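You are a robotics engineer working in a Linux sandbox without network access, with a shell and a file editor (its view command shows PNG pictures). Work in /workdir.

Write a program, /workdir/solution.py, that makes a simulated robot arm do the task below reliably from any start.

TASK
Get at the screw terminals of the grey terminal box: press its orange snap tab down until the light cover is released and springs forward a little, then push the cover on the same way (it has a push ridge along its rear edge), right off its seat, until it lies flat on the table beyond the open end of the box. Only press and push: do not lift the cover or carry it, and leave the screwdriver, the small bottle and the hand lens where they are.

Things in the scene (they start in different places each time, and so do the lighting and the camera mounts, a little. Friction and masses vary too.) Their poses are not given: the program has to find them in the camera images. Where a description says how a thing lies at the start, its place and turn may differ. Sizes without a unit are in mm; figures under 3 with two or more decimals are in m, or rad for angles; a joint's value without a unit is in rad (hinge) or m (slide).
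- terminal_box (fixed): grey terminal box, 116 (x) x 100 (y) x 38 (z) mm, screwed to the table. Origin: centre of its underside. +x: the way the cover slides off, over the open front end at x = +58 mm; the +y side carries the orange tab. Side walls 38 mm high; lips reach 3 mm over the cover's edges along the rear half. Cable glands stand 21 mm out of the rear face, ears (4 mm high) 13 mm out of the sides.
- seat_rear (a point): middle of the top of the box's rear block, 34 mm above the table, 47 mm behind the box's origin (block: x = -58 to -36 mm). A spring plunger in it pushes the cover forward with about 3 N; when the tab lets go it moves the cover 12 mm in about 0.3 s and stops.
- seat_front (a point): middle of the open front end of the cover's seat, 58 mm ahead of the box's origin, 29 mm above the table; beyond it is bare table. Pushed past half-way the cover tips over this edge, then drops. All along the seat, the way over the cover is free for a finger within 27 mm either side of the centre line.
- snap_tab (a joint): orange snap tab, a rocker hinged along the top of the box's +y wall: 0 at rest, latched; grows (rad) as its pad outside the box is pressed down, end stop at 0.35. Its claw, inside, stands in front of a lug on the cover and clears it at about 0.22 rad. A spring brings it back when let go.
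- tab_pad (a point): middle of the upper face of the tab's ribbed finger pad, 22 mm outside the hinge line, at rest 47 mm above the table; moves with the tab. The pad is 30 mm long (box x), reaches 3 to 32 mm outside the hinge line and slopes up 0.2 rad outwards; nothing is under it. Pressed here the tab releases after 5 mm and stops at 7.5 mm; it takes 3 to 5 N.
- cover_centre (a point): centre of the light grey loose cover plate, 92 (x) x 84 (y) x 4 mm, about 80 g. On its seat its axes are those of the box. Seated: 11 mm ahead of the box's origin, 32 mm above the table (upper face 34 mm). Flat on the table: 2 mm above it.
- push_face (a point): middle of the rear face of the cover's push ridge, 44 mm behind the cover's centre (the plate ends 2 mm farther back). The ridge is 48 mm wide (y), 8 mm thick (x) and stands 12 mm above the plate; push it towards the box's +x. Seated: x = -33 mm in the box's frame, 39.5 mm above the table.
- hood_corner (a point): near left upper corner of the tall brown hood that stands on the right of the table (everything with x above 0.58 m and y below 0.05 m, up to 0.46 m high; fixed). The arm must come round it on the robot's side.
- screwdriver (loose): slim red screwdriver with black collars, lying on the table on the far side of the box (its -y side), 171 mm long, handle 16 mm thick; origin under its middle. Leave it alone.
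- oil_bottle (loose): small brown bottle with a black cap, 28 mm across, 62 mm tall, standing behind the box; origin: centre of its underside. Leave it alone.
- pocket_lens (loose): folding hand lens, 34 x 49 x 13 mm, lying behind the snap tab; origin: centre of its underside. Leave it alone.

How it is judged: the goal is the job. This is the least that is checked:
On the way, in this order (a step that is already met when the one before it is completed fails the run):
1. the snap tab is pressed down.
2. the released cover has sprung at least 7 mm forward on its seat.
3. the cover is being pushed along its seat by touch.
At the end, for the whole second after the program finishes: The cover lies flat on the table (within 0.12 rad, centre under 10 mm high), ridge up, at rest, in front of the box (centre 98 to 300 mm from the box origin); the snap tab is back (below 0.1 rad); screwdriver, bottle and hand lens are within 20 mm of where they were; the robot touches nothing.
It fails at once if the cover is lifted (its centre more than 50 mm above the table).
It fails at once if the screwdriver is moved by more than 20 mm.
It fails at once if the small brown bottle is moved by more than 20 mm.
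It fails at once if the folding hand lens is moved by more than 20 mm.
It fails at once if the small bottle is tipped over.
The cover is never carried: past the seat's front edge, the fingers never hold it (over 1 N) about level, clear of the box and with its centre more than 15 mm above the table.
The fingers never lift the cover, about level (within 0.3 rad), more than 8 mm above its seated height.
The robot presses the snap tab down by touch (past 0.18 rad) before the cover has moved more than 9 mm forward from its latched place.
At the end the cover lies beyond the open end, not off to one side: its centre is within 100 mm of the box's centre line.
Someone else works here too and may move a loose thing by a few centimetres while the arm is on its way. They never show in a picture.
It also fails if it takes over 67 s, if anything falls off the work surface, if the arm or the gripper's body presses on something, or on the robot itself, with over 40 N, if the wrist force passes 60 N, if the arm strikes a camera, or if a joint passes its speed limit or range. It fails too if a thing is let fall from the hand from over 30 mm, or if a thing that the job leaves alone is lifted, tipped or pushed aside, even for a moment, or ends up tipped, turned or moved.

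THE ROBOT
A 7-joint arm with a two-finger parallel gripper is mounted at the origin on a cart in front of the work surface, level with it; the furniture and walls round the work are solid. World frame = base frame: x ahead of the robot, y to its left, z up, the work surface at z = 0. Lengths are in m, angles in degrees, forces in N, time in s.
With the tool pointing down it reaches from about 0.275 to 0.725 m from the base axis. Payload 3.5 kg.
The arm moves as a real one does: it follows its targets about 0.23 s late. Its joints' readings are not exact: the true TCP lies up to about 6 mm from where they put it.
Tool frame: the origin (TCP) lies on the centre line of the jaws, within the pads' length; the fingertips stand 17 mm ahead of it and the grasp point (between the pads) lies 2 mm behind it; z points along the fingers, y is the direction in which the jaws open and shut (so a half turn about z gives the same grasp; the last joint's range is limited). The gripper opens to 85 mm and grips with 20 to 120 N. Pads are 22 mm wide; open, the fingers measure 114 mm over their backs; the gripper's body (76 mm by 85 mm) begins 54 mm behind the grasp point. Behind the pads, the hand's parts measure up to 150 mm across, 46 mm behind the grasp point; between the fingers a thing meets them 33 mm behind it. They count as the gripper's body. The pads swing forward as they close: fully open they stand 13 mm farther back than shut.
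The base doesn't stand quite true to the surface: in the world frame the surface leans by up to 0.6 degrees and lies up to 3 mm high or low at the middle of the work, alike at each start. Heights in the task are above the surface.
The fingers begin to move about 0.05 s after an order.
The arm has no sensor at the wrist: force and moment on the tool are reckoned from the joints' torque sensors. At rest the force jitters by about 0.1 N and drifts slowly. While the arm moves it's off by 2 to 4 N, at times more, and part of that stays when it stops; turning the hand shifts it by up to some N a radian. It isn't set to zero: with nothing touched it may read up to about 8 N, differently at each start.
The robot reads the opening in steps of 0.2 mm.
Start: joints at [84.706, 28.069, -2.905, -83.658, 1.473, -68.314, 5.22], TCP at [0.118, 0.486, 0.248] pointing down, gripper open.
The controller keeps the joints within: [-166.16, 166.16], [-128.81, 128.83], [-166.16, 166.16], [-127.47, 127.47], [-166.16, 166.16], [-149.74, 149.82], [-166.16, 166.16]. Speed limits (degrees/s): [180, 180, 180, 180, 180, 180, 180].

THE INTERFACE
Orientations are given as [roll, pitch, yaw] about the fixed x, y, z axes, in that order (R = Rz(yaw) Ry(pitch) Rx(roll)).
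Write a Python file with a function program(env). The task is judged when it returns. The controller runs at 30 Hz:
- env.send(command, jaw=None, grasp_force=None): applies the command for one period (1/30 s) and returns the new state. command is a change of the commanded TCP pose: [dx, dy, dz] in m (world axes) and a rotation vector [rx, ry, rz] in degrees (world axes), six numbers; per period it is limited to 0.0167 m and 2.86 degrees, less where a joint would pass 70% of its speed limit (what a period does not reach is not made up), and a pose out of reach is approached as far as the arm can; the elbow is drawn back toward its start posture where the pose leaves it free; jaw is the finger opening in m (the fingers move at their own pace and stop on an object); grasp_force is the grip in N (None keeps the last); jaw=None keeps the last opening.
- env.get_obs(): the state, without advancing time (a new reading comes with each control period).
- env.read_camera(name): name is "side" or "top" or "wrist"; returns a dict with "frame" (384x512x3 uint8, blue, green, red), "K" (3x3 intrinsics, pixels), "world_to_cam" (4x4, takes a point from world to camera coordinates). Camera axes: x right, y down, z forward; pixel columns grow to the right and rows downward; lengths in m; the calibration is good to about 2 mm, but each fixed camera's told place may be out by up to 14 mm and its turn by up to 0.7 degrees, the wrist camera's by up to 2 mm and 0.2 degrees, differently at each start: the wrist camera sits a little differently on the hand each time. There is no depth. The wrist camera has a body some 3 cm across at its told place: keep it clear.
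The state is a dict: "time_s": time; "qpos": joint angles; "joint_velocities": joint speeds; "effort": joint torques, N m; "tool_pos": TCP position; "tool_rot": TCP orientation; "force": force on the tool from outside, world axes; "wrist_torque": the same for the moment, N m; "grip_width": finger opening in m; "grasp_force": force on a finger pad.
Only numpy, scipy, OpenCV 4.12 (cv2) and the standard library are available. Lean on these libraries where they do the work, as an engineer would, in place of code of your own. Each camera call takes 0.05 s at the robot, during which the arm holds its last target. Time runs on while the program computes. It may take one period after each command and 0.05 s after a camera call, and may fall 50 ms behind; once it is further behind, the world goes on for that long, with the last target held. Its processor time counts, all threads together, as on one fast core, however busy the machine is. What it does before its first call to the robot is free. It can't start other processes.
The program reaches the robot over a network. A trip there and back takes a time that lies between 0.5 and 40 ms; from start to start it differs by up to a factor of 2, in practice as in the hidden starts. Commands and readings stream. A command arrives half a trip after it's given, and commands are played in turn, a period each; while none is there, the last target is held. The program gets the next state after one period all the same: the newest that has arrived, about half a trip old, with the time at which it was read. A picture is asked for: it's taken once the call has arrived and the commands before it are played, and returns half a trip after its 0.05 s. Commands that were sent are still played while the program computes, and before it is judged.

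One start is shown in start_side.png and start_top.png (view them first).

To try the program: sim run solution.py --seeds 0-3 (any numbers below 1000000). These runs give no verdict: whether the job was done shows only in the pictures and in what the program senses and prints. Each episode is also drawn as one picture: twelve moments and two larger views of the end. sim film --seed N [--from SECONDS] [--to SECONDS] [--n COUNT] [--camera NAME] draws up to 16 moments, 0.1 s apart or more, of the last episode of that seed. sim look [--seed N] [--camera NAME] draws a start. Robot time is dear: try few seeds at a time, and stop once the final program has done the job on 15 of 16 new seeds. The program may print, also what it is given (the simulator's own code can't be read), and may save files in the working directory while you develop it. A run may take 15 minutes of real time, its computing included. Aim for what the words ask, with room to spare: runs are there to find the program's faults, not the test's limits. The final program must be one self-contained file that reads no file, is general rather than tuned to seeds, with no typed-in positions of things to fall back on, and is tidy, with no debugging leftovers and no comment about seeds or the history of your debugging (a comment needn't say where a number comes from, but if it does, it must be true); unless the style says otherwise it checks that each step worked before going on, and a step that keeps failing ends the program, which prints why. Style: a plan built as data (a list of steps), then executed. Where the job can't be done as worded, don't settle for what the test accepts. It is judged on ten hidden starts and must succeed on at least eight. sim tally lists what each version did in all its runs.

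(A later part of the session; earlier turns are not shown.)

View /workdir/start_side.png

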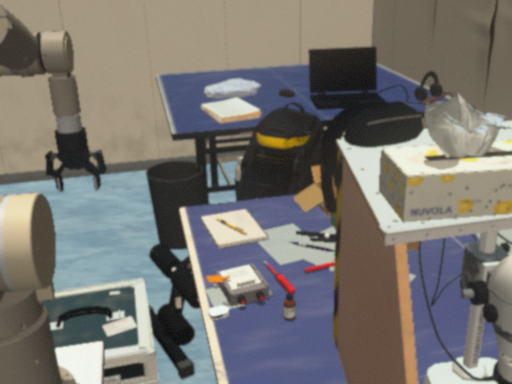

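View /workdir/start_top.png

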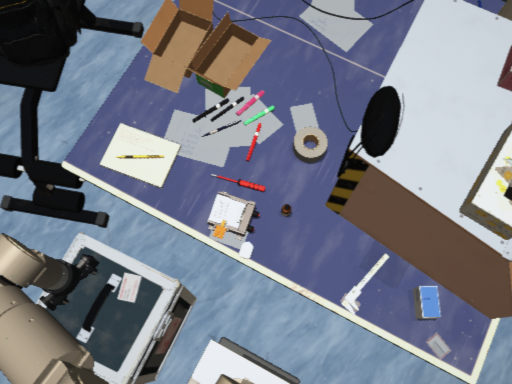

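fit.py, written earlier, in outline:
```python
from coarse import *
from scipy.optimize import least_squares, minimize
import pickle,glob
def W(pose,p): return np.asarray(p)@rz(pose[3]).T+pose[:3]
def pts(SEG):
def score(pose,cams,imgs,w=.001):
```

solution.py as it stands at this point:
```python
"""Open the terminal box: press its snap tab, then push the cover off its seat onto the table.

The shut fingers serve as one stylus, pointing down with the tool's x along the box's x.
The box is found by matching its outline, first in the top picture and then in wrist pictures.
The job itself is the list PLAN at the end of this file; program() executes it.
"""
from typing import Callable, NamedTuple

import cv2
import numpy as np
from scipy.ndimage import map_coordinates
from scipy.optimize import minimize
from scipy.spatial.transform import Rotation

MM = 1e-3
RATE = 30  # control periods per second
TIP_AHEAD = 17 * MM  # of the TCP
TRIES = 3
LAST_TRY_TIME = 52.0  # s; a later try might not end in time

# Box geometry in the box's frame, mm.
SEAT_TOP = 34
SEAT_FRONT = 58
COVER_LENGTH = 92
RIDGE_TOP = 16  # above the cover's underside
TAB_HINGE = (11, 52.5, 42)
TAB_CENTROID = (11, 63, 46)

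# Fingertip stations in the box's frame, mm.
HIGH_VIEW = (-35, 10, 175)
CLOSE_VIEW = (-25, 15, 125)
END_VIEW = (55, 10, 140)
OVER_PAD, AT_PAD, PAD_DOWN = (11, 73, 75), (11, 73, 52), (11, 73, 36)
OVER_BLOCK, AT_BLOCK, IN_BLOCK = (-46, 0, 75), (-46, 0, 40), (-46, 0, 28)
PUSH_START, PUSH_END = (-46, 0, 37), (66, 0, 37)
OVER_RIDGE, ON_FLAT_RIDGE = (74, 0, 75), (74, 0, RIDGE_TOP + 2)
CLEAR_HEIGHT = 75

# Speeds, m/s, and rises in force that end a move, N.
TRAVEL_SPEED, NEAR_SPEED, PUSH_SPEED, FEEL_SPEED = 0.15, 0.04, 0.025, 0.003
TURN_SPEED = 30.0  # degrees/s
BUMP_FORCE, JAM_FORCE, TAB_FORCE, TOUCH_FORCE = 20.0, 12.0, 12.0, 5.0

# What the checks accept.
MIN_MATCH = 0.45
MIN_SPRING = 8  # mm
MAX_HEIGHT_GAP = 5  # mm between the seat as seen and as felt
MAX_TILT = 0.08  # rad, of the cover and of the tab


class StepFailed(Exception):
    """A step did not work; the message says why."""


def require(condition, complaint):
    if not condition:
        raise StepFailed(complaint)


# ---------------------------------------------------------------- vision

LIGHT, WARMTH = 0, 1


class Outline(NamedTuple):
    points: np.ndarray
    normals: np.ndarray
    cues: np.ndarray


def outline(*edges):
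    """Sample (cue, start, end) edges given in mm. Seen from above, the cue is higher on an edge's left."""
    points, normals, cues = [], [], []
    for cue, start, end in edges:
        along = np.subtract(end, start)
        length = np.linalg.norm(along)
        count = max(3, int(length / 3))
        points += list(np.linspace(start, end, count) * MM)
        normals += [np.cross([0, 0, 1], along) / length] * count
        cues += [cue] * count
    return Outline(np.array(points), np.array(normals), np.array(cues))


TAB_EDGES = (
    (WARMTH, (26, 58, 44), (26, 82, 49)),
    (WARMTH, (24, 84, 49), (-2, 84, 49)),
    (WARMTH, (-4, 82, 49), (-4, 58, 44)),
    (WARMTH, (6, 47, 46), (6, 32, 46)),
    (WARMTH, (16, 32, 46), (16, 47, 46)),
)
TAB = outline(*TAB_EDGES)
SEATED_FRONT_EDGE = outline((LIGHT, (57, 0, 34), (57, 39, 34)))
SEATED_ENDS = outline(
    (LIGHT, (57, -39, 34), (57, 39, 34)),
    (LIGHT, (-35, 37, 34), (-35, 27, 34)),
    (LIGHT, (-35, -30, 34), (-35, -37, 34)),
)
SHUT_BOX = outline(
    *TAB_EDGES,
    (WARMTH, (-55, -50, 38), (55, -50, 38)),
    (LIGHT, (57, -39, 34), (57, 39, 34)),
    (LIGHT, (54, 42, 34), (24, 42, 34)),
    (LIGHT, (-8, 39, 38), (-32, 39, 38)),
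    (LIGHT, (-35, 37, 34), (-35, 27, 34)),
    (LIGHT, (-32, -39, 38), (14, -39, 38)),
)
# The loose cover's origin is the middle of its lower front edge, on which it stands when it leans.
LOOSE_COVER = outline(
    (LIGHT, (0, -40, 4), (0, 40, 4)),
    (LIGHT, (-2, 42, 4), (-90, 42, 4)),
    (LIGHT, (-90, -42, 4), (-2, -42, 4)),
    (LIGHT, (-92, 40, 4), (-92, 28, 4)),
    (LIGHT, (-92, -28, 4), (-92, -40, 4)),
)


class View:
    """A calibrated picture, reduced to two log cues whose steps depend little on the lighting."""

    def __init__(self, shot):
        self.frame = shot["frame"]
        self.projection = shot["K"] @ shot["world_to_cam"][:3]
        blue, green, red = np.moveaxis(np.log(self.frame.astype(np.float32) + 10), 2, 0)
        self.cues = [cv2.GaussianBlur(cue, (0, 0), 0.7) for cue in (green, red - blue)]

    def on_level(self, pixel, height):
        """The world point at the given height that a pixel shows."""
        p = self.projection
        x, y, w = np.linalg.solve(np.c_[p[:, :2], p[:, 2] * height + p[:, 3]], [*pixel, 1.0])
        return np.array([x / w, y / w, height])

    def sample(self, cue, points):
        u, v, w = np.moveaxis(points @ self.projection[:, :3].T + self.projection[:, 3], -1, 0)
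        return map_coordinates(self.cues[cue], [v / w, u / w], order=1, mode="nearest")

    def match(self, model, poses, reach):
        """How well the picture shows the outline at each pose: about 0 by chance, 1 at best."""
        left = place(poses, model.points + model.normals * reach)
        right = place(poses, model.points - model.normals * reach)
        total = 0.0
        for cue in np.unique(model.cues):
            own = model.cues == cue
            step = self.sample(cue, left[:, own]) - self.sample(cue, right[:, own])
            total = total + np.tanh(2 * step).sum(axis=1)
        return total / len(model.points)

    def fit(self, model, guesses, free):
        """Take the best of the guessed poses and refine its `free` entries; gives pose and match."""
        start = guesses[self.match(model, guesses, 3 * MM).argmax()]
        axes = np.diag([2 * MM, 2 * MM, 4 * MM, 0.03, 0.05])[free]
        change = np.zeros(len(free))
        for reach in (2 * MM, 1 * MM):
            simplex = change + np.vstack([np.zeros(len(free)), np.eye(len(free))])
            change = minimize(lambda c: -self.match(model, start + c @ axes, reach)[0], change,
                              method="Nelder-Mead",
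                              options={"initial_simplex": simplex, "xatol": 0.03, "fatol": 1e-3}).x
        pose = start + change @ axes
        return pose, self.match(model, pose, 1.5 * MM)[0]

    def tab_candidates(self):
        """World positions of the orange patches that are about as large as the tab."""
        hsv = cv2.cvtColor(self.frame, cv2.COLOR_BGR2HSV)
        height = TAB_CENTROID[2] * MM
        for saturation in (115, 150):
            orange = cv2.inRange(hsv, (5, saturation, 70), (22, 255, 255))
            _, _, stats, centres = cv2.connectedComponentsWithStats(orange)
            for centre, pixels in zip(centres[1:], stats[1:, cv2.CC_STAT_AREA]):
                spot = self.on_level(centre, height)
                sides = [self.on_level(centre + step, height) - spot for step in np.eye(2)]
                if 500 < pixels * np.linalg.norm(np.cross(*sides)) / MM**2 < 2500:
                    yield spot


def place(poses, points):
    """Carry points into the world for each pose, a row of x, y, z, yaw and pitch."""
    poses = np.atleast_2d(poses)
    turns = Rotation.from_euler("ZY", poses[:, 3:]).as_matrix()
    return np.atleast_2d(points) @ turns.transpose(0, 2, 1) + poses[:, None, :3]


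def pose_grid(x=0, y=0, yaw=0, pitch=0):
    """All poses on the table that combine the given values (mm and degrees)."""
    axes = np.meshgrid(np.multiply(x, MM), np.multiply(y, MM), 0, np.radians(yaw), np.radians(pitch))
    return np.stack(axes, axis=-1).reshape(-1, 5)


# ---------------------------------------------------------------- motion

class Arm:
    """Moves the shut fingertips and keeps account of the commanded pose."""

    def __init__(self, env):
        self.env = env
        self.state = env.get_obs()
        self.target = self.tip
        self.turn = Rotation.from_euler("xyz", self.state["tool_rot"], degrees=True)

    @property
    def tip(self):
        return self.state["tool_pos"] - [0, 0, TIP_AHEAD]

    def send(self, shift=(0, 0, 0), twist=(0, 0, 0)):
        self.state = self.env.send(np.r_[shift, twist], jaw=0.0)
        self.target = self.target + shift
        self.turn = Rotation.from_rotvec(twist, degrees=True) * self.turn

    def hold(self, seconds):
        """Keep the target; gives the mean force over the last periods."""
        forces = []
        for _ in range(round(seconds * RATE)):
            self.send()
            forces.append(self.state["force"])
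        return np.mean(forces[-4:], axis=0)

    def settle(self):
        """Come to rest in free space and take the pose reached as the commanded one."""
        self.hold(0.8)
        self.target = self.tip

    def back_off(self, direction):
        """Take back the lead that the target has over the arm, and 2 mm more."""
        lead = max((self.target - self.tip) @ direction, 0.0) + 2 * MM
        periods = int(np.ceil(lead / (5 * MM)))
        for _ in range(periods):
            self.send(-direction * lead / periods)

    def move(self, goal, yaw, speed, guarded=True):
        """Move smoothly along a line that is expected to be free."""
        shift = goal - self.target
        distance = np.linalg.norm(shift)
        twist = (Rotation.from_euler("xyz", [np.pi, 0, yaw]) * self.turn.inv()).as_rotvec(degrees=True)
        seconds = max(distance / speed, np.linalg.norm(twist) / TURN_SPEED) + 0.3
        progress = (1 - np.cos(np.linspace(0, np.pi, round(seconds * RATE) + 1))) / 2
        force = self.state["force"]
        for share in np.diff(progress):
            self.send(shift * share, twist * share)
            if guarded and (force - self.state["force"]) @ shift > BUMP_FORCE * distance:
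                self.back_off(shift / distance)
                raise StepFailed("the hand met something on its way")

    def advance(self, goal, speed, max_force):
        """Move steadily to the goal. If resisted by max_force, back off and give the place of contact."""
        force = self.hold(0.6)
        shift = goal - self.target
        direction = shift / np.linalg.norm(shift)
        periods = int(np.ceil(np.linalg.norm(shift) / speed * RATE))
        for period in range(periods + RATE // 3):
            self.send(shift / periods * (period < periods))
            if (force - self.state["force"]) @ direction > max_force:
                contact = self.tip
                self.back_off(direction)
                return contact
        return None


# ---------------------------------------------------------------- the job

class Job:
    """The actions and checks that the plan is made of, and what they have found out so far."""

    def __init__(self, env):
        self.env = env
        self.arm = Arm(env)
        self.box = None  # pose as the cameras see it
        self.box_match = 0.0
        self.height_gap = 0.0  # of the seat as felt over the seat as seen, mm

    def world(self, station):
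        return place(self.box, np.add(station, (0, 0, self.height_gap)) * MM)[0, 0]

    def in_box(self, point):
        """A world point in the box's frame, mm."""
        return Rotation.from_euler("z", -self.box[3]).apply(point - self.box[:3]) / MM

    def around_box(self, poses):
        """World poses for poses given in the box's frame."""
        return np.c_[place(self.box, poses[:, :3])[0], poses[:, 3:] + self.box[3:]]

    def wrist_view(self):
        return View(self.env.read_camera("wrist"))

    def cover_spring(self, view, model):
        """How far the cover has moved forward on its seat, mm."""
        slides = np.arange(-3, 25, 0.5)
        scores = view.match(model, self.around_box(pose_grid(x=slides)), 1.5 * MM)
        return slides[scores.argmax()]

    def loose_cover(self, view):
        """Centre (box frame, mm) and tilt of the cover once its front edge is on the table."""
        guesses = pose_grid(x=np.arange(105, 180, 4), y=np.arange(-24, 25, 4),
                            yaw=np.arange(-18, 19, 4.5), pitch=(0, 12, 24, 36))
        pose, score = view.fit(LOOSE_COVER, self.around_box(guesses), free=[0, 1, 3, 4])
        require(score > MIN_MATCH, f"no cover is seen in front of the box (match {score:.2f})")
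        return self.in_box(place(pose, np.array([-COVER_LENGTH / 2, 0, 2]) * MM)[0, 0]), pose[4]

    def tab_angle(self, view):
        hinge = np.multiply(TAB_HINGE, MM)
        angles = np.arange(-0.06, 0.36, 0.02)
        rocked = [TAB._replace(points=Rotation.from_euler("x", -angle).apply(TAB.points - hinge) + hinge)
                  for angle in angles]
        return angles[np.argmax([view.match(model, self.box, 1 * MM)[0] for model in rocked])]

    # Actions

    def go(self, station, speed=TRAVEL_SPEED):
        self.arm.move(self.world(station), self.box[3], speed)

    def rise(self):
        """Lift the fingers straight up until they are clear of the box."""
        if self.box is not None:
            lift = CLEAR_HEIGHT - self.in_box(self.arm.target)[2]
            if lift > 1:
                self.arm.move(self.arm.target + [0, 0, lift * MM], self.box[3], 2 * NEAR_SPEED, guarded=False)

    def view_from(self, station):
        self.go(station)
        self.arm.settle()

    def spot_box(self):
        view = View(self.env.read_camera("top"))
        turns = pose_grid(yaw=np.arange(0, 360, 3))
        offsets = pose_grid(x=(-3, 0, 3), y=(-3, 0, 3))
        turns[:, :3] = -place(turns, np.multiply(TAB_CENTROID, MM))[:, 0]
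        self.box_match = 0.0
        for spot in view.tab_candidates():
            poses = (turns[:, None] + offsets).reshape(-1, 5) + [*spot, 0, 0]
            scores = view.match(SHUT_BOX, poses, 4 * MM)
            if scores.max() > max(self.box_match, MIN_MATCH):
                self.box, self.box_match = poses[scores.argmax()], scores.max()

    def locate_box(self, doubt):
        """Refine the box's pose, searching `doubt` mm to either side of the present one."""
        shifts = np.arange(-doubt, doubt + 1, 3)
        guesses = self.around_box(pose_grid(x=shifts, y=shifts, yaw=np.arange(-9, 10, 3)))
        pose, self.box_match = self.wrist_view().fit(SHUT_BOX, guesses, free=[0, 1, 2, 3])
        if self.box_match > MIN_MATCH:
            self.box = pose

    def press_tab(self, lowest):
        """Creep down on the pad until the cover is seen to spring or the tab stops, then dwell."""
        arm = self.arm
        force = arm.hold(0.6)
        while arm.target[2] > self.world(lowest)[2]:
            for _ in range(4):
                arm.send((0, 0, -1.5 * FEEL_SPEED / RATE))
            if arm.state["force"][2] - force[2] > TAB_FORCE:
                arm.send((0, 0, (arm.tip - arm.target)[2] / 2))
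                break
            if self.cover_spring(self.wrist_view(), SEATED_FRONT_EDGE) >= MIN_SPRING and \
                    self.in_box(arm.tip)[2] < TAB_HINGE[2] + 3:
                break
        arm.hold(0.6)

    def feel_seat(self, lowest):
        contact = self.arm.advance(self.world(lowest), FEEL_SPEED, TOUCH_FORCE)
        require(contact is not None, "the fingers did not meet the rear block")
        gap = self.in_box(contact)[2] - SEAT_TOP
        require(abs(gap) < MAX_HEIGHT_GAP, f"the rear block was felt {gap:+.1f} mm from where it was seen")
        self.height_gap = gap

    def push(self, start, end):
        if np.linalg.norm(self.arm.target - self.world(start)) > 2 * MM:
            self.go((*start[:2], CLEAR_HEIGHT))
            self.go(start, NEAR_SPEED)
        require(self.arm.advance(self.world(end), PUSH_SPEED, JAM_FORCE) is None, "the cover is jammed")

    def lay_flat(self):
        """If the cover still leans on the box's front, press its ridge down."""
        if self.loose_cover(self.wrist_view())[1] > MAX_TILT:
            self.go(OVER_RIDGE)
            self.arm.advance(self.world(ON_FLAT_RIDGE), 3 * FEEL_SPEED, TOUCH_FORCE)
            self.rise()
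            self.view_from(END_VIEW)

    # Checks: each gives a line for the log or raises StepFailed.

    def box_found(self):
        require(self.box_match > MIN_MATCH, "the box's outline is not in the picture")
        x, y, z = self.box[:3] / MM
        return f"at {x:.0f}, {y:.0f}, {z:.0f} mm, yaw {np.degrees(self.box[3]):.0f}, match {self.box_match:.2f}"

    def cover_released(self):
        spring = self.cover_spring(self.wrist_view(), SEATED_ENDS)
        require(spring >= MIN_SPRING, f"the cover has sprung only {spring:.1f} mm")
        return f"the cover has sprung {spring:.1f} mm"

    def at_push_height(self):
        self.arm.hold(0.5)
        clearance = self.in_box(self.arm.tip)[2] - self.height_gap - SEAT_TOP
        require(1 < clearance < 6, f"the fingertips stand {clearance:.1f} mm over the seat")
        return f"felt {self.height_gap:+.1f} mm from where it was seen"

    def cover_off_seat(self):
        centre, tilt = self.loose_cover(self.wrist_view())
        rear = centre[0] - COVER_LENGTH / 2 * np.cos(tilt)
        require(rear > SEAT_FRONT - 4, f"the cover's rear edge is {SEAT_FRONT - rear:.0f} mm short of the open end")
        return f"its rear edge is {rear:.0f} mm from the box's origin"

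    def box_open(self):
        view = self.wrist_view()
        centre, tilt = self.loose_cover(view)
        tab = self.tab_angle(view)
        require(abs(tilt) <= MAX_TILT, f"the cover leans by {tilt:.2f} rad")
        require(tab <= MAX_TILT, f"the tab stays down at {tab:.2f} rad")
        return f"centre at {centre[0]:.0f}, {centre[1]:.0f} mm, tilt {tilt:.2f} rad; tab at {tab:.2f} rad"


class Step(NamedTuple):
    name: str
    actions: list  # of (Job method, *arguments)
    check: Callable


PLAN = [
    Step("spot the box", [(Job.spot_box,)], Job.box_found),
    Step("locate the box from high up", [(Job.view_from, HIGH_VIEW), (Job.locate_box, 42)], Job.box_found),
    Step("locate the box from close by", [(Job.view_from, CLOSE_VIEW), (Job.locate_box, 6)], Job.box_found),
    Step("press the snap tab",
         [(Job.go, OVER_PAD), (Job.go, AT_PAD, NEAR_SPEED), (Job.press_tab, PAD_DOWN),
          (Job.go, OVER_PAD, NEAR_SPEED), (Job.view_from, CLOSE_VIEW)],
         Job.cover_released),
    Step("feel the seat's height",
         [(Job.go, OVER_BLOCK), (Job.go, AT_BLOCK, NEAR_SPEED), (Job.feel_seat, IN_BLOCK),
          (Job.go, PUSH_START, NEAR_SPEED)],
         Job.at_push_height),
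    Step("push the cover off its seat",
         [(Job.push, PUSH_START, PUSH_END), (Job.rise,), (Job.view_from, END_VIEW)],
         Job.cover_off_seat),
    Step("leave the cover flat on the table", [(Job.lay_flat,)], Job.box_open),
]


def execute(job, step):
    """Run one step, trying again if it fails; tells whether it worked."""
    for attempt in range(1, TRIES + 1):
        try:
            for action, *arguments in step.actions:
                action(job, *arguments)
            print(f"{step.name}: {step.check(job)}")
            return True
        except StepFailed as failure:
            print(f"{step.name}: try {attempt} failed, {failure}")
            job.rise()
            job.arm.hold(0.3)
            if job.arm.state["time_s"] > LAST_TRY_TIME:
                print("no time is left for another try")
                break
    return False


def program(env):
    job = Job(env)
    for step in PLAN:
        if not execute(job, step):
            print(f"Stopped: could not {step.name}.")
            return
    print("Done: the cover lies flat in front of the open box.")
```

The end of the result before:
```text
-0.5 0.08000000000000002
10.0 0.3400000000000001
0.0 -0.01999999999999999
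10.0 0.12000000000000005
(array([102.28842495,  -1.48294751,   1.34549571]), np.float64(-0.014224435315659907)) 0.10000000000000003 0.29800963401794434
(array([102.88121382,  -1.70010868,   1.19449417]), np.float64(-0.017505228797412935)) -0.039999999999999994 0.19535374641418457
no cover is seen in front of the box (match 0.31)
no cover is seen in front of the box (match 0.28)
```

```bash
cd /workdir; python3 - <<'E'
from fit import *
box,shots=pickle.load(open('d/p2_107.pkl','rb'))
cv2.imwrite('v.png',np.hstack([rect(shots[i][1],box,38) for i in (0,3)]))
E
```

View /workdir/v.png

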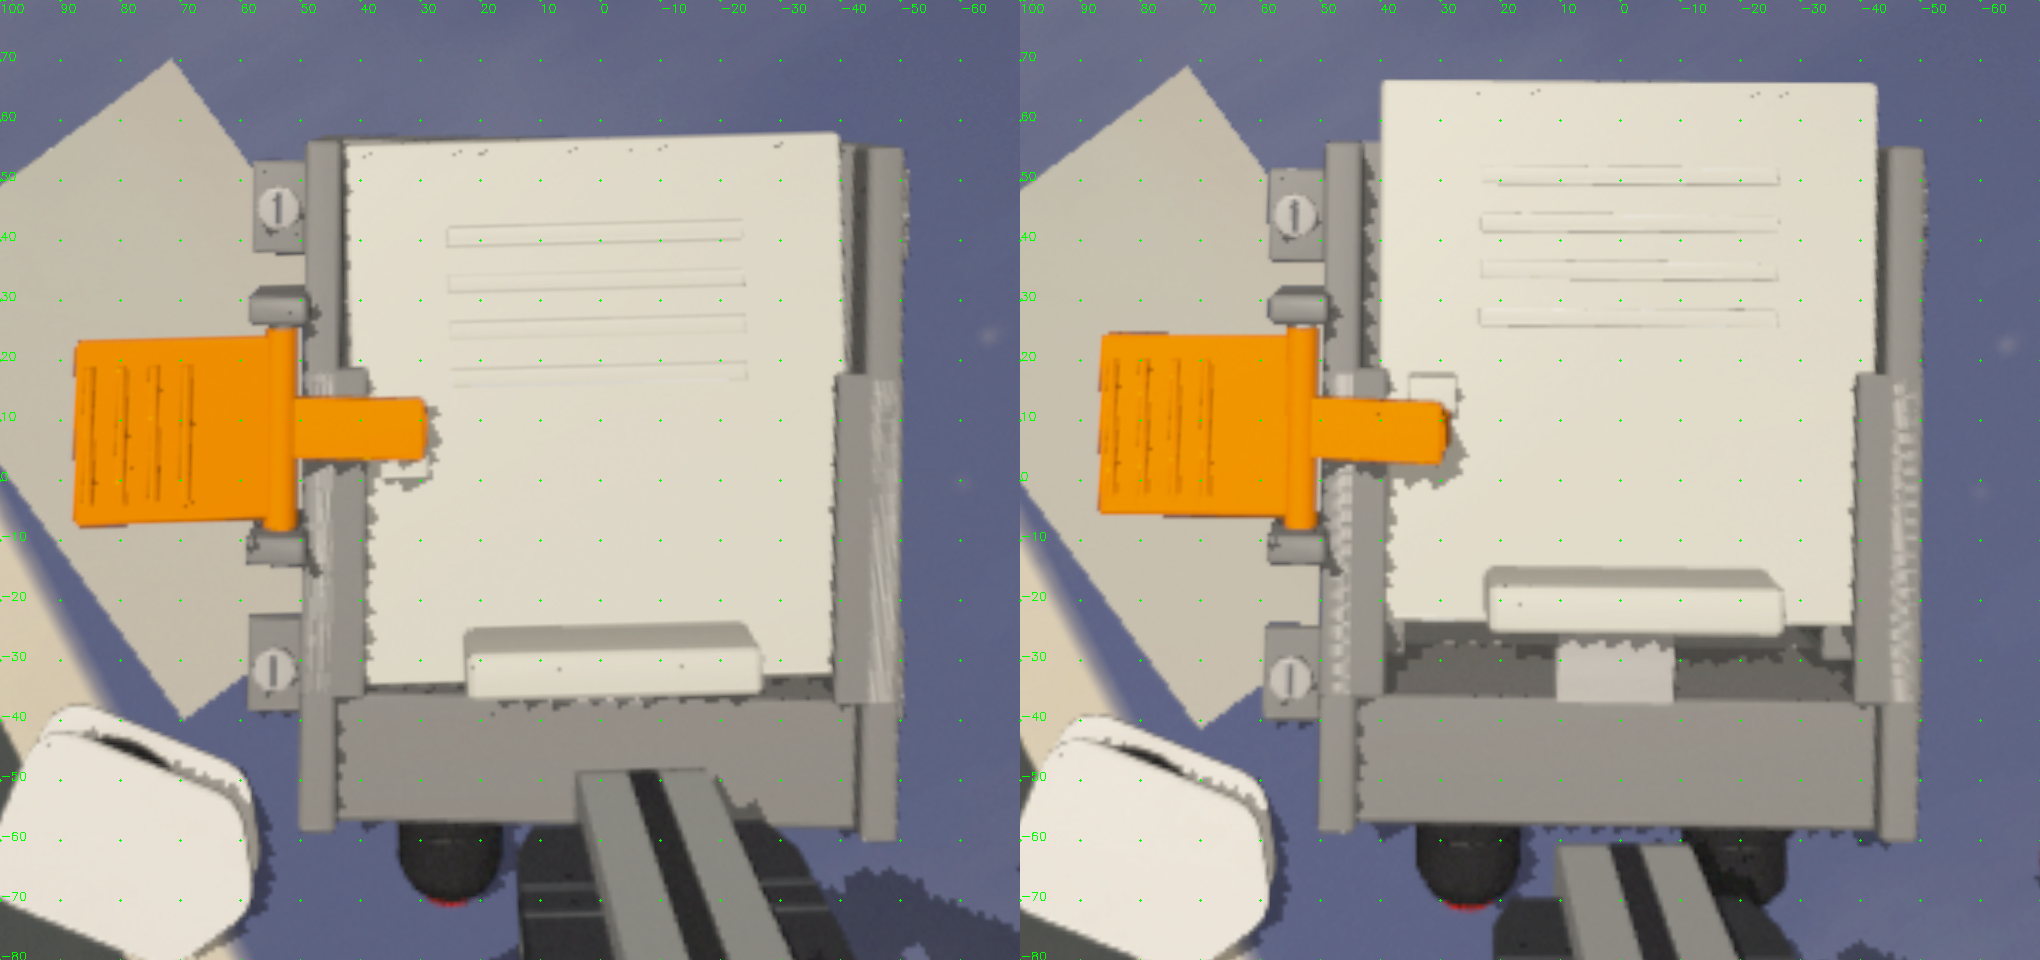

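```bash
cd /workdir; python3 - <<'E'
s=open('solution.py').read()
a=s.index('TAB_EDGES = ('); b=s.index("# The loose cover's origin")
s=s[:a]+'''TAB_EDGES = (
    (WARMTH, (27.5, 58, 44), (27.5, 82, 49)),
    (WARMTH, (25.5, 84, 49), (-0.5, 84, 49)),
    (WARMTH, (-2.5, 82, 49), (-2.5, 58, 44)),
    (WARMTH, (7.5, 47, 46), (7.5, 32, 46)),
    (WARMTH, (17.5, 32, 46), (17.5, 47, 46)),
)
TAB = outline(*TAB_EDGES)
# The plunger holds the latched cover against the claw, slightly forward and askew.
SHUT_BOX = outline(
    *TAB_EDGES,
    (WARMTH, (-55, -50, 38), (55, -50, 38)),
    (LIGHT, (59.5, -39, 34), (57.5, 39, 34)),
    (LIGHT, (55, 43, 34), (25, 42.5, 34)),
    (LIGHT, (-7, 39, 38), (-31, 39, 38)),
    (LIGHT, (-34, 37, 34), (-34, 27, 34)),
    (LIGHT, (-31, -39, 38), (15, -39, 38)),
)
SEATED_FRONT_EDGE = outline((LIGHT, (58.5, 0, 34), (58.5, 39, 34)))
SEATED_ENDS = outline(
    (LIGHT, (58.5, -39, 34), (58.5, 39, 34)),
    (LIGHT, (-33.5, 37, 34), (-33.5, 27, 34)),
    (LIGHT, (-33.5, -30, 34), (-33.5, -37, 34)),
)
'''+s[b:]
s=s.replace('(11, 52.5, 42)','(12.5, 52.5, 42)').replace('(11, 63, 46)','(12.5, 63, 46)').replace('(11, 73,','(12.5, 73,').replace('MIN_SPRING = 8','MIN_SPRING = 7')
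s=s.replace('''        require(rear > SEAT_FRONT - 4, f"the cover's rear edge is {SEAT_FRONT - rear:.0f} mm short of the open end")
''','''        require(tilt <= MAX_TILT or rear > SEAT_FRONT - 4, "the cover still rests on its seat")
''')
s=s.replace('''            if self.cover_spring(self.wrist_view(), SEATED_FRONT_EDGE) >= MIN_SPRING and \\
                    self.in_box(arm.tip)[2] < TAB_HINGE[2] + 3:
                break
''','''            on_pad = self.in_box(arm.tip)[2] < TAB_CENTROID[2]
            if on_pad and self.cover_spring(self.wrist_view(), SEATED_FRONT_EDGE) >= MIN_SPRING:
                break
''')
open('solution.py','w').write(s)
E
cat solution.py rec.txt > dev.py; sim run dev.py --seeds 0,1,11 || true
```

```text
seed 0: ran (32.11 s, 0.96 s of it while the program computed)
  peaks (forces smoothed over 0.04 s; joint_speed as a share of its limit): {'wrist_N': 11.51, 'joint_speed': 0.15}
  printed:
    spot the box: at 559, 231, 0 mm, yaw 60, match 0.70
    locate the box from high up: at 554, 228, 4 mm, yaw 57, match 0.82
    locate the box from close by: at 553, 228, 5 mm, yaw 56, match 0.88
    press the snap tab: the cover has sprung 10.0 mm
    feel the seat's height: felt -0.8 mm from where it was seen
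    push the cover off its seat: its rear edge is 61 mm from the box's origin
    leave the cover flat on the table: centre at 107, -1 mm, tilt -0.01 rad; tab at -0.04 rad
    Done: the cover lies flat in front of the open box.
    /workdir/d/r_553_228.pkl
seed 1: ran (30.63 s, 1.05 s of it while the program computed)
  peaks (forces smoothed over 0.04 s; joint_speed as a share of its limit): {'wrist_N': 9.59, 'joint_speed': 0.24}
  printed:
    spot the box: at 468, 368, 0 mm, yaw 117, match 0.74
    locate the box from high up: at 484, 350, 3 mm, yaw 116, match 0.77
    locate the box from close by: at 484, 349, 4 mm, yaw 115, match 0.83
    press the snap tab: the cover has sprung 10.5 mm
    feel the seat's height: felt -0.4 mm from where it was seen
    push the cover off its seat: its rear edge is 60 mm from the box's origin
    leave the cover flat on the table: centre at 106, -2 mm, tilt -0.03 rad; tab at -0.04 rad
    Done: the cover lies flat in front of the open box.
    /workdir/d/r_484_349.pkl
seed 11: ran (30.43 s, 0.94 s of it while the program computed)
  peaks (forces smoothed over 0.04 s; joint_speed as a share of its limit): {'wrist_N': 9.59, 'joint_speed': 0.14}
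  printed:
    spot the box: at 480, 240, 0 mm, yaw 60, match 0.73
    locate the box from high up: at 503, 238, 4 mm, yaw 57, match 0.87
    locate the box from close by: at 503, 238, 3 mm, yaw 57, match 0.88
    press the snap tab: the cover has sprung 10.5 mm
    feel the seat's height: felt +0.2 mm from where it was seen
    push the cover off its seat: its rear edge is 60 mm from the box's origin
    leave the cover flat on the table: centre at 106, -2 mm, tilt -0.02 rad; tab at -0.04 rad
    Done: the cover lies flat in front of the open box.
    /workdir/d/r_502_237.pkl
seed 0 drawn, picture: /workdir/pics/film_8_0.png
seed 1 drawn, picture: /workdir/pics/film_8_1.png
seed 11 drawn, picture: /workdir/pics/film_8_11.png
3 run
```

View /workdir/pics/film_8_1.png

```bash
cd /workdir; cat > lg.py <<'E'
from solution import *
import pickle,sys
np.set_printoptions(precision=1,suppress=True,linewidth=200)
box,shots=pickle.load(open(sys.argv[1],'rb')); log=pickle.load(open(sys.argv[1].replace('r_','l_'),'rb'))
j=Job.__new__(Job); j.box=box
for o,c in shots[3:-3]:
    v=View(c); print('%.2f'%o['time_s'],j.in_box(o['tool_pos']-[0,0,.017]),j.cover_spring(v,SEATED_FRONT_EDGE),'%.2f'%j.tab_angle(v),o['force'])
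for c,o in log[::8]:
    p=j.in_box(o['tool_pos']-[0,0,.017])
    if p[2]<56: print('%.2f'%o['time_s'],p,Rotation.from_euler('z',-box[3]).apply(o['force']))
E
python3 lg.py d/r_484_349.pkl
```

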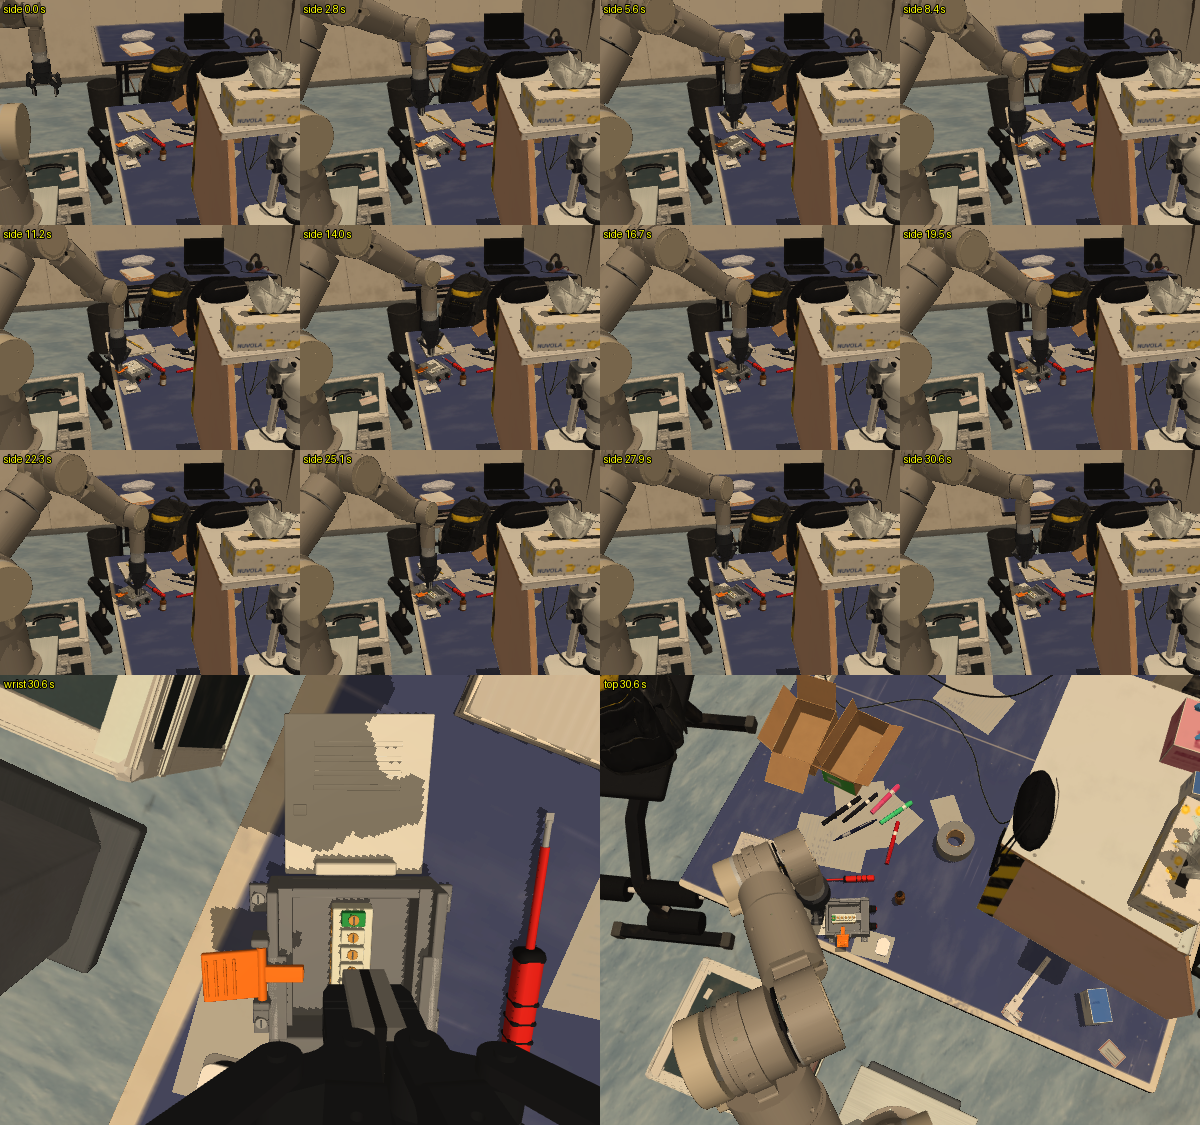

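```text
9.80 [13.2 73.2 45.6] 0.0 0.08 [-0.1 -1.6  3.7]
10.00 [13.2 73.1 44.8] 0.0 0.08 [-0.2 -1.7  3.1]
10.20 [13.2 73.1 44.2] 0.0 0.10 [ 0.1 -2.1  3.4]
10.40 [13.2 73.  43.6] 0.0 0.12 [ 0.1 -2.3  3.4]
10.60 [13.2 72.9 43. ] 0.0 0.12 [ 0.5 -2.   3.4]
10.80 [13.2 73.  42.4] 0.0 0.12 [ 0.4 -2.6  3.5]
11.00 [13.2 72.8 41.9] 0.5 0.12 [ 1.5 -1.8  3. ]
11.20 [13.2 72.7 41.3] 1.5 0.14 [ 1.6 -2.   3.1]
11.39 [13.2 72.7 40.9] 7.0 0.16 [ 1.2 -2.5  5.1]
14.89 [-24.3  15.1 124.7] 10.0 0.12 [ 1.6  0.2 -2.3]
7.61 [13.1 73.1 54.6] [-1.1 -1.4 -0.7]
7.88 [13.2 73.  52.3] [-2.1 -2.3  0. ]
8.14 [13.  73.4 51.9] [-2.2 -2.6  0.5]
8.41 [12.9 73.8 51.4] [-2.  -2.3  0.5]
8.68 [13.1 73.2 50.5] [-2.  -1.7  0.5]
8.94 [13.2 73.1 49.4] [-1.7 -1.5  0.5]
9.21 [13.2 73.  48.2] [-2.  -1.5  0.7]
9.47 [13.2 73.  47.1] [-1.8 -1.5  1.6]
9.74 [13.2 73.2 45.9] [-1.5 -0.3  3.8]
10.13 [13.2 73.1 44.4] [-1.7  1.   3.4]
10.53 [13.2 73.  43.2] [-1.9  0.8  3.6]
10.93 [13.2 72.8 42.1] [-2.4 -0.6  2.7]
11.33 [13.2 72.7 41. ] [-2.6 -0.   4.6]
11.66 [13.2 72.7 40.3] [-3.   0.1  5.3]
11.93 [13.2 72.8 40.2] [-3.  -0.2  5.1]
12.19 [13.2 72.8 40.2] [-2.9 -0.6  5. ]
12.46 [13.1 73.4 41.9] [-2.2 -2.4 -0.3]
12.72 [13.2 73.1 53.3] [-1.1 -1.5 -1.2]
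16.52 [-46.   -0.1  51.1] [-1.4 -1.7 -0.6]
16.79 [-46.1  -0.1  42.6] [-1.9 -1.1 -0.3]
17.06 [-46.2  -0.2  40.7] [-1.5 -0.9 -0.1]
17.32 [-46.   -0.2  40.4] [-1.1 -1.1 -0.3]
17.59 [-46.1  -0.2  40.1] [-1.1 -1.4 -0.2]
17.86 [-46.1  -0.1  39.3] [-0.5 -1.7 -0.1]
18.12 [-46.1  -0.1  38.6] [-0.8 -1.4 -0.1]
18.39 [-46.1  -0.1  37.8] [-1.3 -1.3  0.2]
18.66 [-46.1  -0.1  37. ] [-1.5 -1.2  0.2]
18.93 [-46.1  -0.1  36.2] [-2.  -1.2  0.1]
19.19 [-46.1  -0.1  35.4] [-2.4 -1.1  0.1]
19.46 [-46.1  -0.1  34.6] [-3.  -1.5 -0.2]
19.73 [-46.1  -0.1  33.8] [-2.7 -1.  -0.4]
19.99 [-46.1  -0.2  33.5] [-2.2  2.   8.2]
20.26 [-46.1  -0.1  33.6] [-2.6 -2.2  0.3]
20.52 [-46.2   0.6  35.6] [-3.  -1.7 -1.9]
20.79 [-46.2   0.6  36.3] [-3.5 -1.2 -1.6]
21.06 [-46.1   0.   36.7] [-3.5 -1.1 -2. ]
21.32 [-46.1  -0.1  36.8] [-3.6 -1.3 -2.2]
21.59 [-45.9  -0.1  36.8] [-3.6 -1.7 -1.9]
21.86 [-40.8  -0.5  37.5] [-2.7 -2.2 -1.1]
22.12 [-33.6  -0.6  37.8] [-3.2 -1.8 -2. ]
22.39 [-27.   -0.2  36.9] [-2.9 -2.4 -0.7]
22.66 [-20.4  -0.1  36.8] [-2.2 -1.8 -0.8]
22.93 [-13.8  -0.1  36.8] [-2.2 -3.2 -0.9]
23.19 [-7.2 -0.1 36.8] [-1.6 -2.7 -0.9]
23.46 [-0.6 -0.1 36.8] [-2.7 -2.8 -1.2]
23.73 [ 6.1 -0.1 36.8] [-2.7 -2.7 -1.6]
23.99 [12.7 -0.1 36.8] [-2.5 -2.9 -1.9]
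24.26 [19.4 -0.1 36.8] [-2.4 -1.6 -0.7]
24.52 [26.  -0.2 36.8] [-2.3 -2.2 -1.5]
24.79 [32.7 -0.  36.7] [-2.1 -2.1 -1.3]
25.06 [39.3 -0.1 36.8] [-2.9 -2.5 -2. ]
25.32 [45.9 -0.1 36.8] [-2.3 -3.2 -0.8]
25.59 [52.5 -0.1 36.8] [-2.3 -2.9 -1.5]
25.86 [59.2 -0.1 36.8] [-2.2 -3.1 -1.8]
26.12 [65.1 -0.1 36.7] [-3.3 -2.1 -2.3]
26.39 [65.6 -0.1 36.8] [-3.2 -2.3 -2.5]
26.66 [65.8  0.9 42.5] [-2.9 -2.1 -2.2]
```

```bash
cd /workdir; python3 - <<'E'
s=open('solution.py').read()
s=s.replace("MAX_TILT = 0.08  # rad, of the cover and of the tab","MAX_TILT = 0.08  # rad\nMAX_TAB_ANGLE = 0.05  # rad")
s=s.replace("require(tab <= MAX_TILT,","require(tab <= MAX_TAB_ANGLE,")
open('solution.py','w').write(s)
E
cat > fault.txt <<'E'

_n={'press':0,'push':0}
def _press(j,low):
    _n['press']+=1; Job.press_tab(j,(low[0],low[1],45) if _n['press']==1 else low)
def _push(j,a,b):
    _n['push']+=1; Job.push(j,a,(40,0,37) if _n['push']==1 else b)
def _flat(j):
    j.go(OVER_RIDGE); print('contact',j.arm.advance(j.world(ON_FLAT_RIDGE),3*FEEL_SPEED,TOUCH_FORCE)); j.rise(); j.view_from(END_VIEW)
PLAN[3].actions[2]=(_press,PAD_DOWN); PLAN[5].actions[0]=(_push,PUSH_START,PUSH_END); PLAN[6].actions[0]=(_flat,)
_lc=Job.loose_cover
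def _l(j,v):
    r=_lc(j,v); print('  cover',r); return r
Job.loose_cover=_l
E
cat solution.py fault.txt rec.txt > dev.py; sim run dev.py --seeds 20
```

```text
seed 20: ran (59.4 s, 1.12 s of it while the program computed)
  peaks (forces smoothed over 0.04 s; joint_speed as a share of its limit): {'wrist_N': 8.67, 'joint_speed': 0.19}
  printed:
    spot the box: at 518, 219, 0 mm, yaw 90, match 0.80
    locate the box from high up: at 526, 231, 5 mm, yaw 89, match 0.85
    locate the box from close by: at 526, 231, 5 mm, yaw 89, match 0.90
    press the snap tab: try 1 failed, the cover has sprung only 0.0 mm
    press the snap tab: the cover has sprung 10.0 mm
    feel the seat's height: felt -0.7 mm from where it was seen
      cover (array([93.34114602, -1.30900264, 17.8534372 ]), np.float64(0.3547405072052534))
    push the cover off its seat: try 1 failed, the cover still rests on its seat
      cover (array([104.41680238,  -1.42087601,   1.27743634]), np.float64(-0.01570319054975496))
    push the cover off its seat: its rear edge is 58 mm from the box's origin
    contact None
      cover (array([104.49794275,  -1.35656892,   1.43169398]), np.float64(-0.01235147635647834))
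    leave the cover flat on the table: centre at 104, -1 mm, tilt -0.01 rad; tab at 0.00 rad
    Done: the cover lies flat in front of the open box.
    /workdir/d/r_525_231.pkl
seed 20 drawn, picture: /workdir/pics/film_9_20.png
1 run
```

```bash
cd /workdir; python3 - <<'E'
s=open('solution.py').read()
s=s.replace("LAST_TRY_TIME = 52.0","LAST_TRY_TIME = 50.0")
s=s.replace("TRAVEL_SPEED, NEAR_SPEED, PUSH_SPEED, FEEL_SPEED = 0.15, 0.04, 0.025, 0.003","TRAVEL_SPEED, NEAR_SPEED, PUSH_SPEED, PRESS_SPEED, FEEL_SPEED = 0.15, 0.04, 0.025, 0.0045, 0.003")
s=s.replace("-1.5 * FEEL_SPEED / RATE","-PRESS_SPEED / RATE")
s=s.replace('''    def push(self, start, end):
''','''    def push(self, start, end):
        """Push along the seat, first coming down at the start if the fingers are elsewhere."""
''')
s=s.replace("Job.box_found),\n    Step(\"locate the box from high","Job.box_found),\n    Step(\"locate the box from high")
open('solution.py','w').write(s)
E
sed -n 1,60p solution.py; sed -n '/^class Job/,$p' solution.py; sim run solution.py --seeds 100-103
```

```text
"""Open the terminal box: press its snap tab, then push the cover off its seat onto the table.

The shut fingers serve as one stylus, pointing down with the tool's x along the box's x.
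The box is found by matching its outline, first in the top picture and then in wrist pictures.
The job itself is the list PLAN at the end of this file; program() executes it.
"""
from typing import Callable, NamedTuple

import cv2
import numpy as np
from scipy.ndimage import map_coordinates
from scipy.optimize import minimize
from scipy.spatial.transform import Rotation

MM = 1e-3
RATE = 30  # control periods per second
TIP_AHEAD = 17 * MM  # of the TCP
TRIES = 3
LAST_TRY_TIME = 50.0  # s; a later try might not end in time

# Box geometry in the box's frame, mm.
SEAT_TOP = 34
SEAT_FRONT = 58
COVER_LENGTH = 92
RIDGE_TOP = 16  # above the cover's underside
TAB_HINGE = (12.5, 52.5, 42)
TAB_CENTROID = (12.5, 63, 46)

# Fingertip stations in the box's frame, mm.
HIGH_VIEW = (-35, 10, 175)
CLOSE_VIEW = (-25, 15, 125)
END_VIEW = (55, 10, 140)
OVER_PAD, AT_PAD, PAD_DOWN = (12.5, 73, 75), (12.5, 73, 52), (12.5, 73, 36)
OVER_BLOCK, AT_BLOCK, IN_BLOCK = (-46, 0, 75), (-46, 0, 40), (-46, 0, 28)
PUSH_START, PUSH_END = (-46, 0, 37), (66, 0, 37)
OVER_RIDGE, ON_FLAT_RIDGE = (74, 0, 75), (74, 0, RIDGE_TOP + 2)
CLEAR_HEIGHT = 75

# Speeds, m/s, and rises in force that end a move, N.
TRAVEL_SPEED, NEAR_SPEED, PUSH_SPEED, PRESS_SPEED, FEEL_SPEED = 0.15, 0.04, 0.025, 0.0045, 0.003
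TURN_SPEED = 30.0  # degrees/s
BUMP_FORCE, JAM_FORCE, TAB_FORCE, TOUCH_FORCE = 20.0, 12.0, 12.0, 5.0

# What the checks accept.
MIN_MATCH = 0.45
MIN_SPRING = 7  # mm
MAX_HEIGHT_GAP = 5  # mm between the seat as seen and as felt
MAX_TILT = 0.08  # rad
MAX_TAB_ANGLE = 0.05  # rad


class StepFailed(Exception):
    """A step did not work; the message says why."""


def require(condition, complaint):
    if not condition:
        raise StepFailed(complaint)


class Job:
    """The actions and checks that the plan is made of, and what they have found out so far."""

    def __init__(self, env):
        self.env = env
        self.arm = Arm(env)
        self.box = None  # pose as the cameras see it
        self.box_match = 0.0
        self.height_gap = 0.0  # of the seat as felt over the seat as seen, mm

    def world(self, station):
        return place(self.box, np.add(station, (0, 0, self.height_gap)) * MM)[0, 0]

    def in_box(self, point):
        """A world point in the box's frame, mm."""
        return Rotation.from_euler("z", -self.box[3]).apply(point - self.box[:3]) / MM

    def around_box(self, poses):
        """World poses for poses given in the box's frame."""
        return np.c_[place(self.box, poses[:, :3])[0], poses[:, 3:] + self.box[3:]]

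    def wrist_view(self):
        return View(self.env.read_camera("wrist"))

    def cover_spring(self, view, model):
        """How far the cover has moved forward on its seat, mm."""
        slides = np.arange(-3, 25, 0.5)
        scores = view.match(model, self.around_box(pose_grid(x=slides)), 1.5 * MM)
        return slides[scores.argmax()]

    def loose_cover(self, view):
        """Centre (box frame, mm) and tilt of the cover once its front edge is on the table."""
        guesses = pose_grid(x=np.arange(105, 180, 4), y=np.arange(-24, 25, 4),
                            yaw=np.arange(-18, 19, 4.5), pitch=(0, 12, 24, 36))
        pose, score = view.fit(LOOSE_COVER, self.around_box(guesses), free=[0, 1, 3, 4])
        require(score > MIN_MATCH, f"no cover is seen in front of the box (match {score:.2f})")
        return self.in_box(place(pose, np.array([-COVER_LENGTH / 2, 0, 2]) * MM)[0, 0]), pose[4]

    def tab_angle(self, view):
        hinge = np.multiply(TAB_HINGE, MM)
        angles = np.arange(-0.06, 0.36, 0.02)
        rocked = [TAB._replace(points=Rotation.from_euler("x", -angle).apply(TAB.points - hinge) + hinge)
                  for angle in angles]
        return angles[np.argmax([view.match(model, self.box, 1 * MM)[0] for model in rocked])]

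    # Actions

    def go(self, station, speed=TRAVEL_SPEED):
        self.arm.move(self.world(station), self.box[3], speed)

    def rise(self):
        """Lift the fingers straight up until they are clear of the box."""
        if self.box is not None:
            lift = CLEAR_HEIGHT - self.in_box(self.arm.target)[2]
            if lift > 1:
                self.arm.move(self.arm.target + [0, 0, lift * MM], self.box[3], 2 * NEAR_SPEED, guarded=False)

    def view_from(self, station):
        self.go(station)
        self.arm.settle()

    def spot_box(self):
        view = View(self.env.read_camera("top"))
        turns = pose_grid(yaw=np.arange(0, 360, 3))
        offsets = pose_grid(x=(-3, 0, 3), y=(-3, 0, 3))
        turns[:, :3] = -place(turns, np.multiply(TAB_CENTROID, MM))[:, 0]
        self.box_match = 0.0
        for spot in view.tab_candidates():
            poses = (turns[:, None] + offsets).reshape(-1, 5) + [*spot, 0, 0]
            scores = view.match(SHUT_BOX, poses, 4 * MM)
            if scores.max() > max(self.box_match, MIN_MATCH):
                self.box, self.box_match = poses[scores.argmax()], scores.max()

    def locate_box(self, doubt):
        """Refine the box's pose, searching `doubt` mm to either side of the present one."""
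        shifts = np.arange(-doubt, doubt + 1, 3)
        guesses = self.around_box(pose_grid(x=shifts, y=shifts, yaw=np.arange(-9, 10, 3)))
        pose, self.box_match = self.wrist_view().fit(SHUT_BOX, guesses, free=[0, 1, 2, 3])
        if self.box_match > MIN_MATCH:
            self.box = pose

    def press_tab(self, lowest):
        """Creep down on the pad until the cover is seen to spring or the tab stops, then dwell."""
        arm = self.arm
        force = arm.hold(0.6)
        while arm.target[2] > self.world(lowest)[2]:
            for _ in range(4):
                arm.send((0, 0, -PRESS_SPEED / RATE))
            if arm.state["force"][2] - force[2] > TAB_FORCE:
                arm.send((0, 0, (arm.tip - arm.target)[2] / 2))
                break
            on_pad = self.in_box(arm.tip)[2] < TAB_CENTROID[2]
            if on_pad and self.cover_spring(self.wrist_view(), SEATED_FRONT_EDGE) >= MIN_SPRING:
                break
        arm.hold(0.6)

    def feel_seat(self, lowest):
        contact = self.arm.advance(self.world(lowest), FEEL_SPEED, TOUCH_FORCE)
        require(contact is not None, "the fingers did not meet the rear block")
        gap = self.in_box(contact)[2] - SEAT_TOP
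        require(abs(gap) < MAX_HEIGHT_GAP, f"the rear block was felt {gap:+.1f} mm from where it was seen")
        self.height_gap = gap

    def push(self, start, end):
        """Push along the seat, first coming down at the start if the fingers are elsewhere."""
        if np.linalg.norm(self.arm.target - self.world(start)) > 2 * MM:
            self.go((*start[:2], CLEAR_HEIGHT))
            self.go(start, NEAR_SPEED)
        require(self.arm.advance(self.world(end), PUSH_SPEED, JAM_FORCE) is None, "the cover is jammed")

    def lay_flat(self):
        """If the cover still leans on the box's front, press its ridge down."""
        if self.loose_cover(self.wrist_view())[1] > MAX_TILT:
            self.go(OVER_RIDGE)
            self.arm.advance(self.world(ON_FLAT_RIDGE), 3 * FEEL_SPEED, TOUCH_FORCE)
            self.rise()
            self.view_from(END_VIEW)

    # Checks: each gives a line for the log or raises StepFailed.

    def box_found(self):
        require(self.box_match > MIN_MATCH, "the box's outline is not in the picture")
        x, y, z = self.box[:3] / MM
        return f"at {x:.0f}, {y:.0f}, {z:.0f} mm, yaw {np.degrees(self.box[3]):.0f}, match {self.box_match:.2f}"

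    def cover_released(self):
        spring = self.cover_spring(self.wrist_view(), SEATED_ENDS)
        require(spring >= MIN_SPRING, f"the cover has sprung only {spring:.1f} mm")
        return f"the cover has sprung {spring:.1f} mm"

    def at_push_height(self):
        self.arm.hold(0.5)
        clearance = self.in_box(self.arm.tip)[2] - self.height_gap - SEAT_TOP
        require(1 < clearance < 6, f"the fingertips stand {clearance:.1f} mm over the seat")
        return f"felt {self.height_gap:+.1f} mm from where it was seen"

    def cover_off_seat(self):
        centre, tilt = self.loose_cover(self.wrist_view())
        rear = centre[0] - COVER_LENGTH / 2 * np.cos(tilt)
        require(tilt <= MAX_TILT or rear > SEAT_FRONT - 4, "the cover still rests on its seat")
        return f"its rear edge is {rear:.0f} mm from the box's origin"

    def box_open(self):
        view = self.wrist_view()
        centre, tilt = self.loose_cover(view)
        tab = self.tab_angle(view)
        require(abs(tilt) <= MAX_TILT, f"the cover leans by {tilt:.2f} rad")
        require(tab <= MAX_TAB_ANGLE, f"the tab stays down at {tab:.2f} rad")
        return f"centre at {centre[0]:.0f}, {centre[1]:.0f} mm, tilt {tilt:.2f} rad; tab at {tab:.2f} rad"


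class Step(NamedTuple):
    name: str
    actions: list  # of (Job method, *arguments)
    check: Callable


PLAN = [
    Step("spot the box", [(Job.spot_box,)], Job.box_found),
    Step("locate the box from high up", [(Job.view_from, HIGH_VIEW), (Job.locate_box, 42)], Job.box_found),
    Step("locate the box from close by", [(Job.view_from, CLOSE_VIEW), (Job.locate_box, 6)], Job.box_found),
    Step("press the snap tab",
         [(Job.go, OVER_PAD), (Job.go, AT_PAD, NEAR_SPEED), (Job.press_tab, PAD_DOWN),
          (Job.go, OVER_PAD, NEAR_SPEED), (Job.view_from, CLOSE_VIEW)],
         Job.cover_released),
    Step("feel the seat's height",
         [(Job.go, OVER_BLOCK), (Job.go, AT_BLOCK, NEAR_SPEED), (Job.feel_seat, IN_BLOCK),
          (Job.go, PUSH_START, NEAR_SPEED)],
         Job.at_push_height),
    Step("push the cover off its seat",
         [(Job.push, PUSH_START, PUSH_END), (Job.rise,), (Job.view_from, END_VIEW)],
         Job.cover_off_seat),
    Step("leave the cover flat on the table", [(Job.lay_flat,)], Job.box_open),
]


def execute(job, step):
    """Run one step, trying again if it fails; tells whether it worked."""
    for attempt in range(1, TRIES + 1):
        try:
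            for action, *arguments in step.actions:
                action(job, *arguments)
            print(f"{step.name}: {step.check(job)}")
            return True
        except StepFailed as failure:
            print(f"{step.name}: try {attempt} failed, {failure}")
            job.rise()
            job.arm.hold(0.3)
            if job.arm.state["time_s"] > LAST_TRY_TIME:
                print("no time is left for another try")
                break
    return False


def program(env):
    job = Job(env)
    for step in PLAN:
        if not execute(job, step):
            print(f"Stopped: could not {step.name}.")
            return
    print("Done: the cover lies flat in front of the open box.")
seed 100: ran (31.02 s, 0.71 s of it while the program computed)
  peaks (forces smoothed over 0.04 s; joint_speed as a share of its limit): {'wrist_N': 9.68, 'joint_speed': 0.15}
  printed:
    spot the box: at 521, 209, 0 mm, yaw 60, match 0.62
    locate the box from high up: at 532, 228, 4 mm, yaw 58, match 0.60
    locate the box from close by: at 532, 228, 4 mm, yaw 58, match 0.86
    press the snap tab: the cover has sprung 10.5 mm
    feel the seat's height: felt -0.3 mm from where it was seen
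    push the cover off its seat: its rear edge is 59 mm from the box's origin
    leave the cover flat on the table: centre at 104, -2 mm, tilt -0.02 rad; tab at -0.02 rad
    Done: the cover lies flat in front of the open box.
seed 101: ran (30.92 s, 0.77 s of it while the program computed)
  peaks (forces smoothed over 0.04 s; joint_speed as a share of its limit): {'wrist_N': 10.42, 'joint_speed': 0.21}
  printed:
    spot the box: at 495, 190, 0 mm, yaw 96, match 0.69
    locate the box from high up: at 499, 192, 4 mm, yaw 93, match 0.72
    locate the box from close by: at 499, 191, 4 mm, yaw 93, match 0.80
    press the snap tab: the cover has sprung 12.0 mm
    feel the seat's height: felt -0.3 mm from where it was seen
    push the cover off its seat: its rear edge is 59 mm from the box's origin
    leave the cover flat on the table: centre at 105, -2 mm, tilt -0.03 rad; tab at -0.02 rad
    Done: the cover lies flat in front of the open box.
seed 102: ran (29.48 s, 0.77 s of it while the program computed)
  peaks (forces smoothed over 0.04 s; joint_speed as a share of its limit): {'wrist_N': 7.24, 'joint_speed': 0.16}
  printed:
    spot the box: at 530, 210, 0 mm, yaw 78, match 0.62
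    locate the box from high up: at 518, 197, 1 mm, yaw 74, match 0.81
    locate the box from close by: at 518, 197, 2 mm, yaw 74, match 0.87
    press the snap tab: the cover has sprung 10.5 mm
    feel the seat's height: felt +1.9 mm from where it was seen
    push the cover off its seat: its rear edge is 62 mm from the box's origin
    leave the cover flat on the table: centre at 108, -2 mm, tilt -0.02 rad; tab at -0.06 rad
    Done: the cover lies flat in front of the open box.
seed 103: ran (30.82 s, 0.67 s of it while the program computed)
  peaks (forces smoothed over 0.04 s; joint_speed as a share of its limit): {'wrist_N': 11.59, 'joint_speed': 0.22}
  printed:
    spot the box: at 511, 293, 0 mm, yaw 111, match 0.68
    locate the box from high up: at 516, 264, 3 mm, yaw 110, match 0.73
    locate the box from close by: at 517, 264, 4 mm, yaw 110, match 0.81
    press the snap tab: the cover has sprung 10.5 mm
    feel the seat's height: felt +0.1 mm from where it was seen
    push the cover off its seat: its rear edge is 66 mm from the box's origin
    leave the cover flat on the table: centre at 112, -1 mm, tilt -0.05 rad; tab at -0.02 rad
    Done: the cover lies flat in front of the open box.
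seed 100 drawn, picture: /workdir/pics/film_13_100.png
seed 101 drawn, picture: /workdir/pics/film_13_101.png
seed 102 drawn, picture: /workdir/pics/film_13_102.png
seed 103 drawn, picture: /workdir/pics/film_13_103.png
4 run
```

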